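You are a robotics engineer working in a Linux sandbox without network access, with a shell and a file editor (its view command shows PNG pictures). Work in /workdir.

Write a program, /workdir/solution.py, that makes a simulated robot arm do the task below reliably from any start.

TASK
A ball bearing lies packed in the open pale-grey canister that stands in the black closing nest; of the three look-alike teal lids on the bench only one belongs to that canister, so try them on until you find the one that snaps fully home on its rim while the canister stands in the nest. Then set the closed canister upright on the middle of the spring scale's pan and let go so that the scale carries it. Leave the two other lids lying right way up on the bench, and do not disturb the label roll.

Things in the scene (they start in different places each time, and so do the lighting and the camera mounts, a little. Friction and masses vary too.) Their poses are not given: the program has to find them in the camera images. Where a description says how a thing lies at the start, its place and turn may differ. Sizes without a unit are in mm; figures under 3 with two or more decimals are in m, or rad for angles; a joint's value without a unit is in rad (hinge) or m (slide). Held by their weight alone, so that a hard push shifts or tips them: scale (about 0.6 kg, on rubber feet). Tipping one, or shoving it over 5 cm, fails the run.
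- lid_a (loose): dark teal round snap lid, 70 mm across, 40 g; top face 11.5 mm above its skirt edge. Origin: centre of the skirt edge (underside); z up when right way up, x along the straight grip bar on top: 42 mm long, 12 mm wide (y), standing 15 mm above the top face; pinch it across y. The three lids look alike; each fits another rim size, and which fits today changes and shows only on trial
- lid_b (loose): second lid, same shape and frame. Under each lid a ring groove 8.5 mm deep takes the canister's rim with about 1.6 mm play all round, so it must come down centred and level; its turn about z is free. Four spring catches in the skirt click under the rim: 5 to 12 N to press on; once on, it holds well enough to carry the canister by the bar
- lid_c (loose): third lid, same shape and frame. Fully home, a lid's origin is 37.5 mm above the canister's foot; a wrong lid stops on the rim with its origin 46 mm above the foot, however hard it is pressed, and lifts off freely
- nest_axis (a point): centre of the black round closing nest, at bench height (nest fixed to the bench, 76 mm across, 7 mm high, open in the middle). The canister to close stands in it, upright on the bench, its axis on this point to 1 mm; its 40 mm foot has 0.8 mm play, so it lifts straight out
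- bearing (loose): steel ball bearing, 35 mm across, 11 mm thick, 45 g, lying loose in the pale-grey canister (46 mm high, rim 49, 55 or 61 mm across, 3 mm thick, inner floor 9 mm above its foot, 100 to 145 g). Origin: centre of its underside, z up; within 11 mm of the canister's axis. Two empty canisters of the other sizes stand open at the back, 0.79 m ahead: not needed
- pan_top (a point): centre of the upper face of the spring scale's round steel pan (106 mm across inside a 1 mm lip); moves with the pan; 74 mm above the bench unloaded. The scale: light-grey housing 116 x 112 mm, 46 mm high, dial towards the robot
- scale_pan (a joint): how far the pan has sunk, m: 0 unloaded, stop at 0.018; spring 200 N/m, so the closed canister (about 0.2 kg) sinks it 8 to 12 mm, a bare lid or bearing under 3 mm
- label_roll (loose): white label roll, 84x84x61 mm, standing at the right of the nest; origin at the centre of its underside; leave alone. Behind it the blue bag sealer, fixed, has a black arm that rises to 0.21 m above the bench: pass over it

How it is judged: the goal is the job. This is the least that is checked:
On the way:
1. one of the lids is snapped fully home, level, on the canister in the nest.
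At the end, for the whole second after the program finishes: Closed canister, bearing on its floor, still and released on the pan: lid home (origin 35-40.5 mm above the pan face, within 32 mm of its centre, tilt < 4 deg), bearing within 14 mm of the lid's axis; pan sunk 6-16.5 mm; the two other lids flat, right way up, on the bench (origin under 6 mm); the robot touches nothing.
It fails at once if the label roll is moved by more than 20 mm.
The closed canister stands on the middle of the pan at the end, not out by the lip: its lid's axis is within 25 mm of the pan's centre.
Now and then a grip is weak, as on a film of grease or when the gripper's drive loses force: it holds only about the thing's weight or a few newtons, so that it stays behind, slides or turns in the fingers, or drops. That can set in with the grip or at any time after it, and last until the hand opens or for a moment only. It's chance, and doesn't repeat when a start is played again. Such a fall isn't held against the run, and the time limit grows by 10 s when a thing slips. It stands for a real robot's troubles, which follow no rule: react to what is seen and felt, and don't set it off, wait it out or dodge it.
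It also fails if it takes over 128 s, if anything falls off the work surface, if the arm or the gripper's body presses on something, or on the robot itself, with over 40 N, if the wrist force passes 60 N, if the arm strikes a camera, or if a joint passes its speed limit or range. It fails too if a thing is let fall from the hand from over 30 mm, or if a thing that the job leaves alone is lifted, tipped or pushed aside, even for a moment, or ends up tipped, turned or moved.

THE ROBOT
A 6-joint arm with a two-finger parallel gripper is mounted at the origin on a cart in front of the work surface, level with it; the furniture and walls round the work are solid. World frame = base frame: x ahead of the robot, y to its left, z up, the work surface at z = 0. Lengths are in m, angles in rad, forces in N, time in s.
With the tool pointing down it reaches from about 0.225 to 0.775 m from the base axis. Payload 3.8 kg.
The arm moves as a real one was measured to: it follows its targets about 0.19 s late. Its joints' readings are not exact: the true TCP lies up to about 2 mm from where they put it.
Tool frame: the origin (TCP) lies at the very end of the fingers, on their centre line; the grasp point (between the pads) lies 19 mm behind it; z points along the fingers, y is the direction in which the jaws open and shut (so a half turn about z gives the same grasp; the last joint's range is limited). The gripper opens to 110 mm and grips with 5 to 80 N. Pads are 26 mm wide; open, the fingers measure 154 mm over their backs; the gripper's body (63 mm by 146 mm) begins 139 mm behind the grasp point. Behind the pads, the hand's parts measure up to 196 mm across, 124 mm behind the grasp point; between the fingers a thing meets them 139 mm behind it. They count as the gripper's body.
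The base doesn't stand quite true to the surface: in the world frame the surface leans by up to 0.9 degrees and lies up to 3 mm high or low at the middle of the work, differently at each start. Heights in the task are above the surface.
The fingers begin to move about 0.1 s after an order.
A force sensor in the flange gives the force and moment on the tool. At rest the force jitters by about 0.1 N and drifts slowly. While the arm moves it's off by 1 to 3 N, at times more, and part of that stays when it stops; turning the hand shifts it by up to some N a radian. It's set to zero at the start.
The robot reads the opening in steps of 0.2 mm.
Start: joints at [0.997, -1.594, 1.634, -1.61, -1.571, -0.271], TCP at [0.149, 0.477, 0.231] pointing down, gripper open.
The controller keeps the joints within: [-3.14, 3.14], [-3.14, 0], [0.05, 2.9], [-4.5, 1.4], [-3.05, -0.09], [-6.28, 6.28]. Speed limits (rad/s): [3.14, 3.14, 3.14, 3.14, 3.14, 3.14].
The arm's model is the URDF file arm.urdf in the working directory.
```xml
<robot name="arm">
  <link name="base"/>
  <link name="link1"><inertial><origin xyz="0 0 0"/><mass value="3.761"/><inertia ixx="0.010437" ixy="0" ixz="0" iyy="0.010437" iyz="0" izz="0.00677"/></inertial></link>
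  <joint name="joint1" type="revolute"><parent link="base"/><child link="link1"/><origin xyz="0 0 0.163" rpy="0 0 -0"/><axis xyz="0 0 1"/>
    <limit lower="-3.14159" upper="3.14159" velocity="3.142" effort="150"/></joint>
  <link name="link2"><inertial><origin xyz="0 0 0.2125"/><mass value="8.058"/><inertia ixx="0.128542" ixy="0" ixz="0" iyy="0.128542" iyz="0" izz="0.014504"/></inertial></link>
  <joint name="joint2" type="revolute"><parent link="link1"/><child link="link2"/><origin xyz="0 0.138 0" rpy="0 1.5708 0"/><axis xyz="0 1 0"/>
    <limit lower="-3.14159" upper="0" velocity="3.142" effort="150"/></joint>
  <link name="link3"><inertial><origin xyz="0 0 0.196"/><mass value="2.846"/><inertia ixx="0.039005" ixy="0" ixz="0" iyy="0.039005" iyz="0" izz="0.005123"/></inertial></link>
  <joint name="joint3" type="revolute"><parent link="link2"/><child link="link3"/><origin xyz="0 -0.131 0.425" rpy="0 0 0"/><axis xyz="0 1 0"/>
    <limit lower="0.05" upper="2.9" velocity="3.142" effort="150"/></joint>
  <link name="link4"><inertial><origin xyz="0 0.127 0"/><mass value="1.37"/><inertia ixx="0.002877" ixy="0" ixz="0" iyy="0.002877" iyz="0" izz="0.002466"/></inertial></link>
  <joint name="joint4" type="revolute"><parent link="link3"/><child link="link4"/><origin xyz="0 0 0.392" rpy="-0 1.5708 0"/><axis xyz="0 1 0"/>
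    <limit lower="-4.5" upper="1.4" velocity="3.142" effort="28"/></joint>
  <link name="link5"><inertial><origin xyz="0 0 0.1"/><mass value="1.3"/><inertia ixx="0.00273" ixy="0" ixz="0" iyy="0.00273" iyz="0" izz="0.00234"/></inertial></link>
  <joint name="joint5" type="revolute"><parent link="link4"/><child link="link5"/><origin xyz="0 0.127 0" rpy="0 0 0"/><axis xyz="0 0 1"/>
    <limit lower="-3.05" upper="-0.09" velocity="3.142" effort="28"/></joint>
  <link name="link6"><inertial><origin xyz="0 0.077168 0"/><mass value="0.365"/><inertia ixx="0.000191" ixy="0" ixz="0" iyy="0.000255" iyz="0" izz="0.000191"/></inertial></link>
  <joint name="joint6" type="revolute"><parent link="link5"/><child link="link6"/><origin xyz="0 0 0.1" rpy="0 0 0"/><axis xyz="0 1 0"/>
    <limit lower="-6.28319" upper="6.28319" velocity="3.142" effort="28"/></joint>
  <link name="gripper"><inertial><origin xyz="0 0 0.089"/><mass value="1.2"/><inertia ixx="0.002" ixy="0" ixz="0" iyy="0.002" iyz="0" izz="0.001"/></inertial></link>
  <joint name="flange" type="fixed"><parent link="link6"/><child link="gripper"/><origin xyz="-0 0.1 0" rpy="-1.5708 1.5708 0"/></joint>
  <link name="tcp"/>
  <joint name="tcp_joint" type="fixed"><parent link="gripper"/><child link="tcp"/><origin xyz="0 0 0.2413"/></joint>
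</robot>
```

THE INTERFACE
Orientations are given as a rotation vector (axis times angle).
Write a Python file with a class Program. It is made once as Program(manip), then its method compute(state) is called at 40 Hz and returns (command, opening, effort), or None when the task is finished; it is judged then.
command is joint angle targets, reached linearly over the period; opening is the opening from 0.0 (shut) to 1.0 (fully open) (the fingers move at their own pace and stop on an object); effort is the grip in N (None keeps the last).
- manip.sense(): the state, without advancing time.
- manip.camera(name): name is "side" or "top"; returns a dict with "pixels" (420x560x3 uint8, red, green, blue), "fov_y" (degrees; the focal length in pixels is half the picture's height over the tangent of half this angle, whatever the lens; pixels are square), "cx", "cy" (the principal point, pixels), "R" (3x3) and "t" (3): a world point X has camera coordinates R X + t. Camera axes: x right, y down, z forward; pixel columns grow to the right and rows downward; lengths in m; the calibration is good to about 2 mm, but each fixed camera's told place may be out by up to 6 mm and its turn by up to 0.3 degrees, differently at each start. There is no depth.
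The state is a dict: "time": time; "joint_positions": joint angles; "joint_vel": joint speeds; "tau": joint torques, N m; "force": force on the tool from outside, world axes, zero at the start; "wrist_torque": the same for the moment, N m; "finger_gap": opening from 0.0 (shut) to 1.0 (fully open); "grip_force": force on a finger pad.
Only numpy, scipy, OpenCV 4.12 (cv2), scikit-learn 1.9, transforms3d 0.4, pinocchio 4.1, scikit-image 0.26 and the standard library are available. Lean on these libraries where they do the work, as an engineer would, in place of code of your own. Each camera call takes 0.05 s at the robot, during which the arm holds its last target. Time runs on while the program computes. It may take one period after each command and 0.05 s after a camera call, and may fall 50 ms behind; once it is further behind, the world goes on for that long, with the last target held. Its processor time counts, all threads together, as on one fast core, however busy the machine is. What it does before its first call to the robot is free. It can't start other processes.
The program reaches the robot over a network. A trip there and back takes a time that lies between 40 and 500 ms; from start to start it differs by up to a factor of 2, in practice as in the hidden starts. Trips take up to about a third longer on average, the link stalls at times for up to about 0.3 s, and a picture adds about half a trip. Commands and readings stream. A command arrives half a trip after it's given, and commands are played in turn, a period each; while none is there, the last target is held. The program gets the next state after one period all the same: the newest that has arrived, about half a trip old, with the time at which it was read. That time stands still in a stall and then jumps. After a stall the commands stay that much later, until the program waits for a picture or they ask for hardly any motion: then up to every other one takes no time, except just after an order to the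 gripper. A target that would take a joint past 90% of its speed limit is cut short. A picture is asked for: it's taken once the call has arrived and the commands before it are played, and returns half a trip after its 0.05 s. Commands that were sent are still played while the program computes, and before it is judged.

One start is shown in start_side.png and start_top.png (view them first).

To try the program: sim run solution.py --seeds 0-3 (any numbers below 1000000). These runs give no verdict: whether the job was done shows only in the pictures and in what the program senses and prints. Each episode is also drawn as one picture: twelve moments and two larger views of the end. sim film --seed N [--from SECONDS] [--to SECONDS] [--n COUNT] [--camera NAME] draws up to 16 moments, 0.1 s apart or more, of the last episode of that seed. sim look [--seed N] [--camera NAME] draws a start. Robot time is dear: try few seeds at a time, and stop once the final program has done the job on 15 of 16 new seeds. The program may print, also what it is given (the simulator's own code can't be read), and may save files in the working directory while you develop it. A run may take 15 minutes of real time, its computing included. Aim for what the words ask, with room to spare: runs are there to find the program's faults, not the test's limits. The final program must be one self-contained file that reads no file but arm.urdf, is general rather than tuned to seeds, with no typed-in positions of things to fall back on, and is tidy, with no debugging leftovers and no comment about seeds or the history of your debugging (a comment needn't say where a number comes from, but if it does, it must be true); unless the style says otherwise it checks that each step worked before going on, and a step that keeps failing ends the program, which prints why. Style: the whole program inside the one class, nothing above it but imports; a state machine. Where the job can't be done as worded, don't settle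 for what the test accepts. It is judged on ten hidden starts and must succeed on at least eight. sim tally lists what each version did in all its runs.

View /workdir/start_side.png

View /workdir/start_top.png

```bash
cd /workdir; ls -la; sim --help; sim run --help; sim look --help; sim film --help; nproc
```

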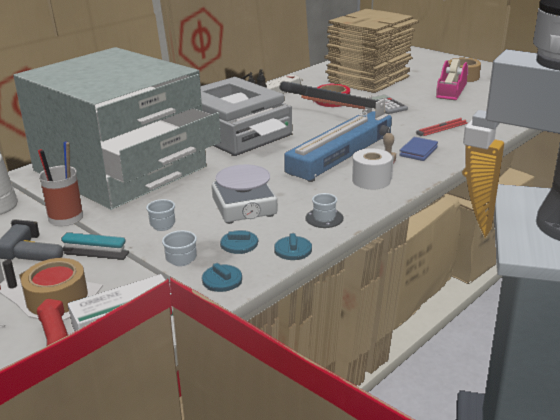

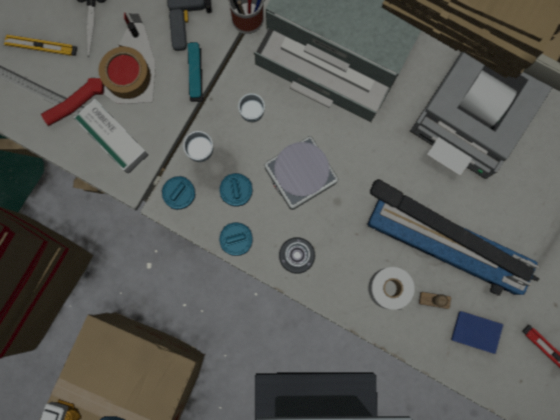

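```text
total 628
drwxr-xr-x  3 agent agent   4096 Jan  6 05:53 .
drwxr-xr-x 23 root  root    4096 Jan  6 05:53 ..
-rw-r--r--  1 agent agent   2853 Jan  1  1970 arm.urdf
drwxr-xr-x  2 agent agent   4096 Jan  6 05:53 pics
-rw-r--r--  1 agent agent 324030 Jan  1  1970 start_side.png
-rw-r--r--  1 agent agent 297465 Jan  1  1970 start_top.png
usage: sim [-h] {run,look,film,tally} ...

positional arguments:
  {run,look,film,tally}

options:
  -h, --help            show this help message and exit
usage: sim run [-h] [--seeds SEEDS] [--film] program

positional arguments:
  program

options:
  -h, --help     show this help message and exit
  --seeds SEEDS
  --film
usage: sim look [-h] [--seed SEED] [--camera CAMERA]

options:
  -h, --help       show this help message and exit
  --seed SEED
  --camera CAMERA
usage: sim film [-h] [--seed SEED] [--from START] [--to STOP] [--n N]
                [--camera CAMERA]

options:
  -h, --help       show this help message and exit
  --seed SEED
  --from START
  --to STOP
  --n N
  --camera CAMERA
4
```

```bash
cd /workdir; mkdir -p dev data; cat > dev/cap.py <<'E'
import numpy as np, pickle, time, os, glob
class Program:
    def __init__(s, m):
        s.m=m
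    def compute(s, st):
        d={}
        print(st)
        for k in range(2):
          for n in ('top','side'):
            d[n+str(k)]=s.m.camera(n)
            print(s.m.sense()['time'])
        for n in ('top0','side0'):
            c=d[n]; print({k:v for k,v in c.items() if k!='pixels'}, -np.array(c['R']).T@c['t'])
        i=len(glob.glob('/workdir/data/cap*.pkl'))
        pickle.dump(d,open('/workdir/data/cap%d_%d.pkl'%(i,os.getpid()),'wb'))
        return None
E
time sim run dev/cap.py --seeds 0-0; ls data pics; cat arm.urdf | head -5
```

```text
seed 0: ran (2.75 s)
  peaks (forces smoothed over 0.04 s; joint_speed as a share of its limit): {'wrist_N': 0.04, 'joint_speed': 0.0}
  printed:
    {'time': 0.0, 'joint_positions': array([ 0.996696, -1.594296,  1.633812, -1.610304, -1.5708  , -0.271308]), 'joint_vel': array([ 0.00086438, -0.00071981, -0.00159241, -0.00085724, -0.00171974,
            0.00022502]), 'tau': array([ 2.09387102e-02, -2.35799560e+01, -2.45376524e+01, -2.82870010e+00,
           -1.59428810e-02,  1.22506590e-02]), 'force': array([0., 0., 0.]), 'wrist_torque': array([-3.74850963e-05, -5.27427280e-04,  3.19046247e-04]), 'grip_force': 0.0, 'finger_gap': 0.9993846153846154}
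    0.2583
    0.625
    0.9833
    1.35
    {'fov_y': 34.59940261190668, 'cx': 270.1239251595796, 'cy': 215.51101841463273, 'R': array([[ 0.00265591, -0.9999757 , -0.0064455 ],
           [-0.99365382, -0.00191421, -0.11246524],
           [ 0.11245017,  0.00670329, -0.99363475]]), 't': array([0.11994053, 0.56811165, 1.32666736])} [0.41500378 0.11213207 1.38288869]
    {'fov_y': 33.53783877713404, 'cx': 278.6963885911217, 'cy': 197.74388516796475, 'R': array([[-0.96910879, -0.24621447, -0.0143733 ],
           [-0.09753237,  0.43611443, -0.89459021],
           [ 0.22652946, -0.86555337, -0.44665621]]), 't': array([0.55073299, 0.07983584, 1.3235092 ])} [0.24169294 1.24634871 0.67048981]
1 run
data:
cap0_933.pkl

pics:
<robot name="arm">
  <link name="base"/>
  <link name="link1"><inertial><origin xyz="0 0 0"/><mass value="3.761"/><inertia ixx="0.010437" ixy="0" ixz="0" iyy="0.010437" iyz="0" izz="0.00677"/></inertial></link>
  <joint name="joint1" type="revolute"><parent link="base"/><child link="link1"/><origin xyz="0 0 0.163" rpy="0 0 -0"/><axis xyz="0 0 1"/>
    <limit lower="-3.14159" upper="3.14159" velocity="3.142" effort="150"/></joint>

real	0m14.883s
user	0m0.044s
sys	0m0.012s
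```

```bash
cd /workdir; sed -i 's/print(st)/pass/; s/print(s.m.sense().*/pass/' dev/cap.py; sed -i "s/print({k:v for k,v in c.items() if k!='pixels'}, /print(c['fov_y'],/" dev/cap.py; time sim run dev/cap.py --seeds 1-11; ls -lt data pics
```

```text
seed 1: ran (3.33 s)
  peaks (forces smoothed over 0.04 s; joint_speed as a share of its limit): {'wrist_N': 0.03, 'joint_speed': 0.0}
  printed:
    34.59940261190668 [0.43151509 0.1141172  1.37706215]
    33.53783877713404 [0.26758659 1.25745958 0.68389675]
seed 2: ran (2.61 s)
  peaks (forces smoothed over 0.04 s; joint_speed as a share of its limit): {'wrist_N': 0.03, 'joint_speed': 0.0}
  printed:
    34.59940261190668 [0.39698743 0.09085089 1.40338386]
    33.53783877713404 [0.26238432 1.24475215 0.68700254]
seed 3: ran (2.87 s)
  peaks (forces smoothed over 0.04 s; joint_speed as a share of its limit): {'wrist_N': 0.03, 'joint_speed': 0.0}
  printed:
    34.59940261190668 [0.39513916 0.09900242 1.39481067]
    33.53783877713404 [0.23113482 1.24648864 0.67103411]
seed 4: ran (2.85 s)
  peaks (forces smoothed over 0.04 s; joint_speed as a share of its limit): {'wrist_N': 0.03, 'joint_speed': 0.0}
  printed:
    34.59940261190668 [0.42841025 0.1158201  1.3762254 ]
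    33.53783877713404 [0.25510491 1.25999144 0.68508758]
seed 5: ran (3.33 s)
  peaks (forces smoothed over 0.04 s; joint_speed as a share of its limit): {'wrist_N': 0.02, 'joint_speed': 0.0}
  printed:
    34.59940261190668 [0.39008661 0.0936653  1.40266305]
    33.53783877713404 [0.27125091 1.23885746 0.68013132]
seed 6: ran (2.7 s)
  peaks (forces smoothed over 0.04 s; joint_speed as a share of its limit): {'wrist_N': 0.04, 'joint_speed': 0.0}
  printed:
    34.59940261190668 [0.41258109 0.09016228 1.40468499]
    33.53783877713404 [0.25152063 1.24428256 0.69221658]
seed 7: ran (2.71 s)
  peaks (forces smoothed over 0.04 s; joint_speed as a share of its limit): {'wrist_N': 0.04, 'joint_speed': 0.0}
  printed:
    34.59940261190668 [0.40550286 0.10650874 1.37170642]
    33.53783877713404 [0.23827691 1.22459957 0.66462274]
seed 8: ran (2.84 s)
  peaks (forces smoothed over 0.04 s; joint_speed as a share of its limit): {'wrist_N': 0.03, 'joint_speed': 0.0}
  printed:
    34.59940261190668 [0.39721998 0.12021706 1.39520493]
    33.53783877713404 [0.27271412 1.26178414 0.67413629]
seed 9: ran (2.67 s)
  peaks (forces smoothed over 0.04 s; joint_speed as a share of its limit): {'wrist_N': 0.03, 'joint_speed': 0.0}
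  printed:
    34.59940261190668 [0.40066244 0.11433724 1.40257941]
    33.53783877713404 [0.26594458 1.23618073 0.66218696]
seed 10: ran (3.34 s)
  peaks (forces smoothed over 0.04 s; joint_speed as a share of its limit): {'wrist_N': 0.05, 'joint_speed': 0.0}
  printed:
    34.59940261190668 [0.41799506 0.09964779 1.40892524]
    33.53783877713404 [0.26289625 1.26837917 0.6691696 ]
seed 11: ran (3.14 s)
  peaks (forces smoothed over 0.04 s; joint_speed as a share of its limit): {'wrist_N': 0.03, 'joint_speed': 0.0}
  printed:
    34.59940261190668 [0.38394267 0.11664687 1.36983001]
    33.53783877713404 [0.24294665 1.25244956 0.65309442]
11 run
data:
total 33120
-rw-r--r-- 1 agent agent 2823607 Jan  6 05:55 cap11_1036.pkl
-rw-r--r-- 1 agent agent 2823607 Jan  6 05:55 cap10_1039.pkl
-rw-r--r-- 1 agent agent 2823607 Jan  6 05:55 cap9_1033.pkl
-rw-r--r-- 1 agent agent 2823607 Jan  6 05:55 cap8_1010.pkl
-rw-r--r-- 1 agent agent 2823607 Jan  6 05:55 cap7_1007.pkl
-rw-r--r-- 1 agent agent 2823607 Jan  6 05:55 cap6_1004.pkl
-rw-r--r-- 1 agent agent 2823607 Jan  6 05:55 cap5_1001.pkl
-rw-r--r-- 1 agent agent 2823607 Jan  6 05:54 cap4_971.pkl
-rw-r--r-- 1 agent agent 2823607 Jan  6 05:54 cap3_974.pkl
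-rw-r--r-- 1 agent agent 2823607 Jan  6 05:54 cap2_972.pkl
-rw-r--r-- 1 agent agent 2823607 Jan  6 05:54 cap1_968.pkl
-rw-r--r-- 1 agent agent 2823607 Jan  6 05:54 cap0_933.pkl

pics:
total 0

real	0m29.562s
user	0m0.056s
sys	0m0.021s
```

```bash
cd /workdir; cat > dev/common.py <<'E'
import numpy as np, pickle, glob, cv2
def load(i): return pickle.load(open(glob.glob('/workdir/data/cap%d_*.pkl'%i)[0],'rb'))
def save(n,im): cv2.imwrite('/workdir/dev/'+n+'.png',im[...,::-1])
def grid(ims,w): 
    while len(ims)%w: ims.append(ims[0]*0)
    return np.vstack([np.hstack(ims[i:i+w]) for i in range(0,len(ims),w)])
E
cd dev; python3 -c "
from common import *
D=[load(i) for i in range(12)]
save('a',grid([d['top0']['pixels'] for d in D],3))
save('b',grid([d['side0']['pixels'] for d in D],3))
d=D[0]
print(np.std(d['top0']['pixels'].astype(float)-d['top1']['pixels']))
"
```

View /workdir/dev/a.png

View /workdir/dev/b.png

```text
1.1150454897430635
```

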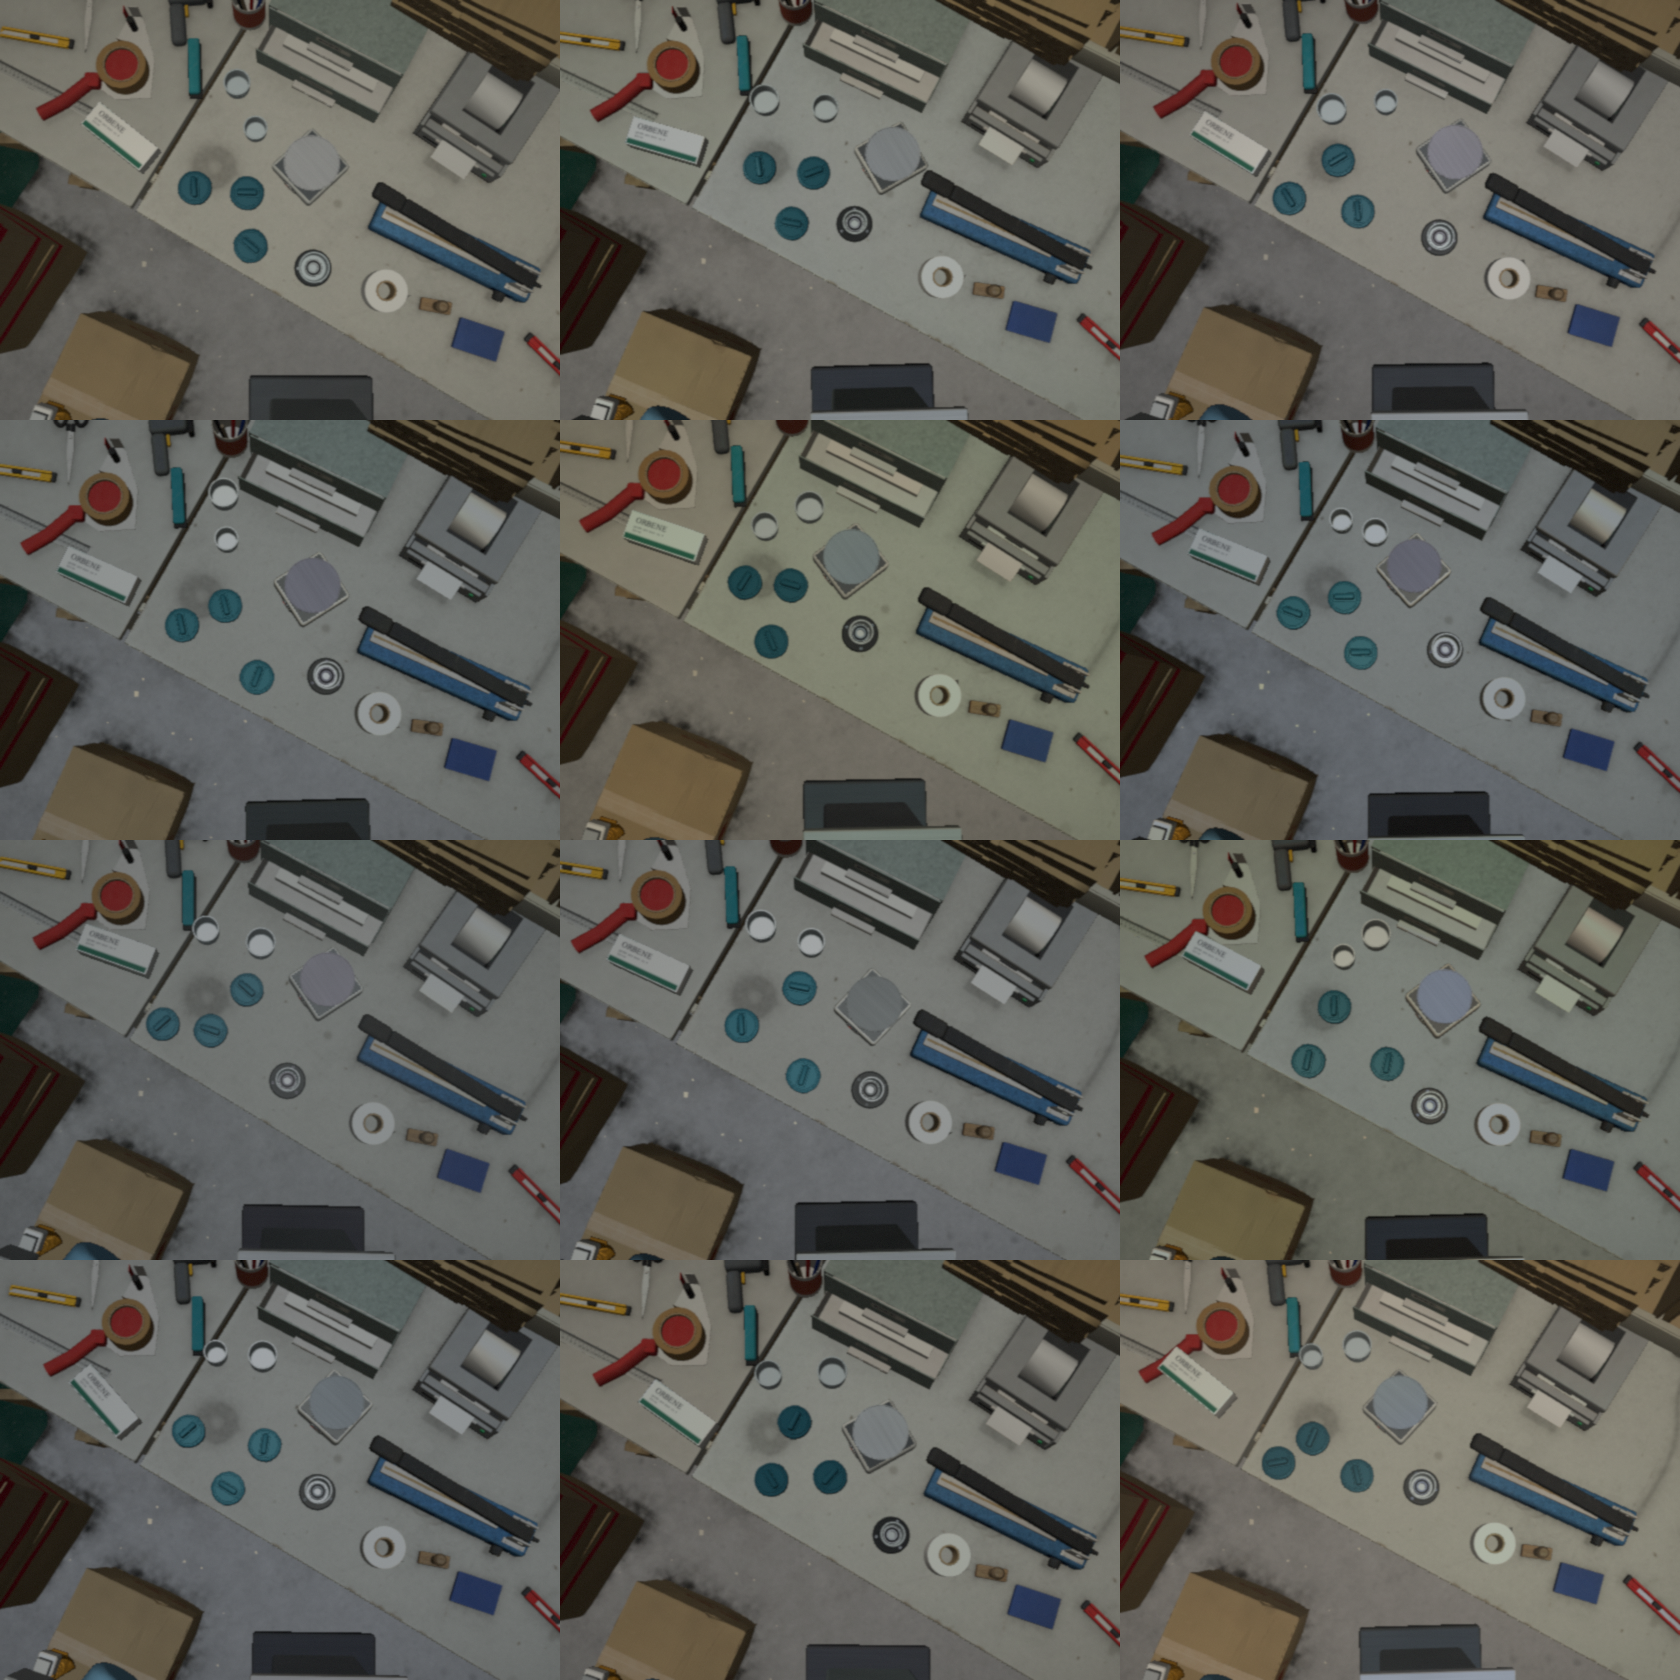

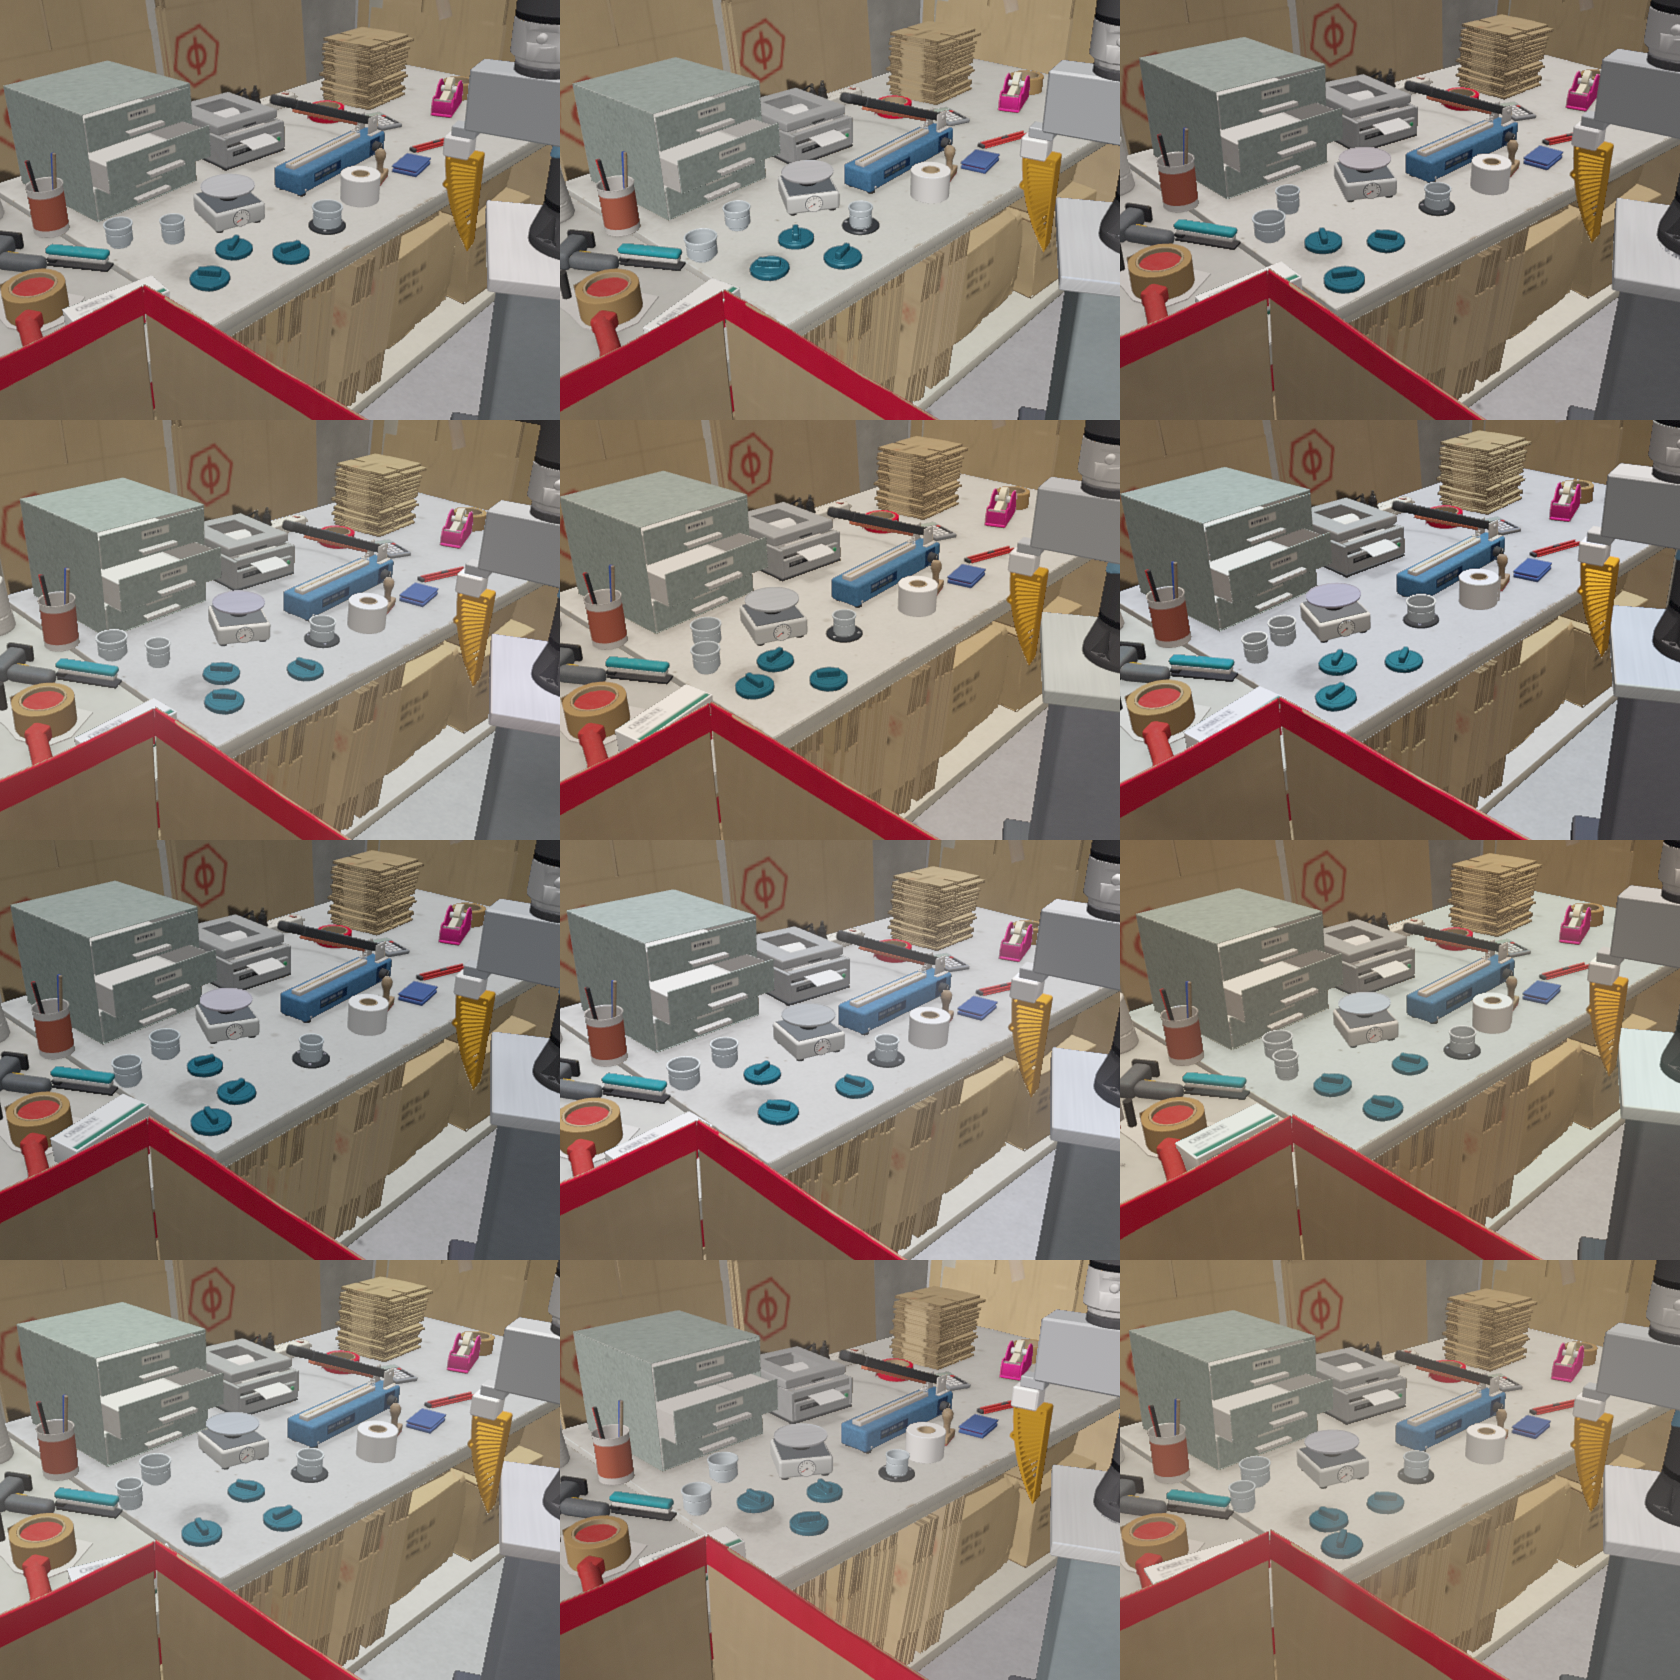

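```bash
cd /workdir/dev; python3 -c "
from common import *
D=[load(i) for i in range(12)]
z=lambda im,s:cv2.resize(im,None,fx=s,fy=s,interpolation=cv2.INTER_CUBIC)
save('a',grid([z(np.clip(D[i]['top0']['pixels'][110:300,140:370]*1.6,0,255).astype('u1'),4) for i in (0,6,10,11)],2))
save('b',grid([z(D[i]['side0']['pixels'][150:305,160:390],4) for i in (0,6,10,11)],2))
"
```

View /workdir/dev/a.png

View /workdir/dev/b.png

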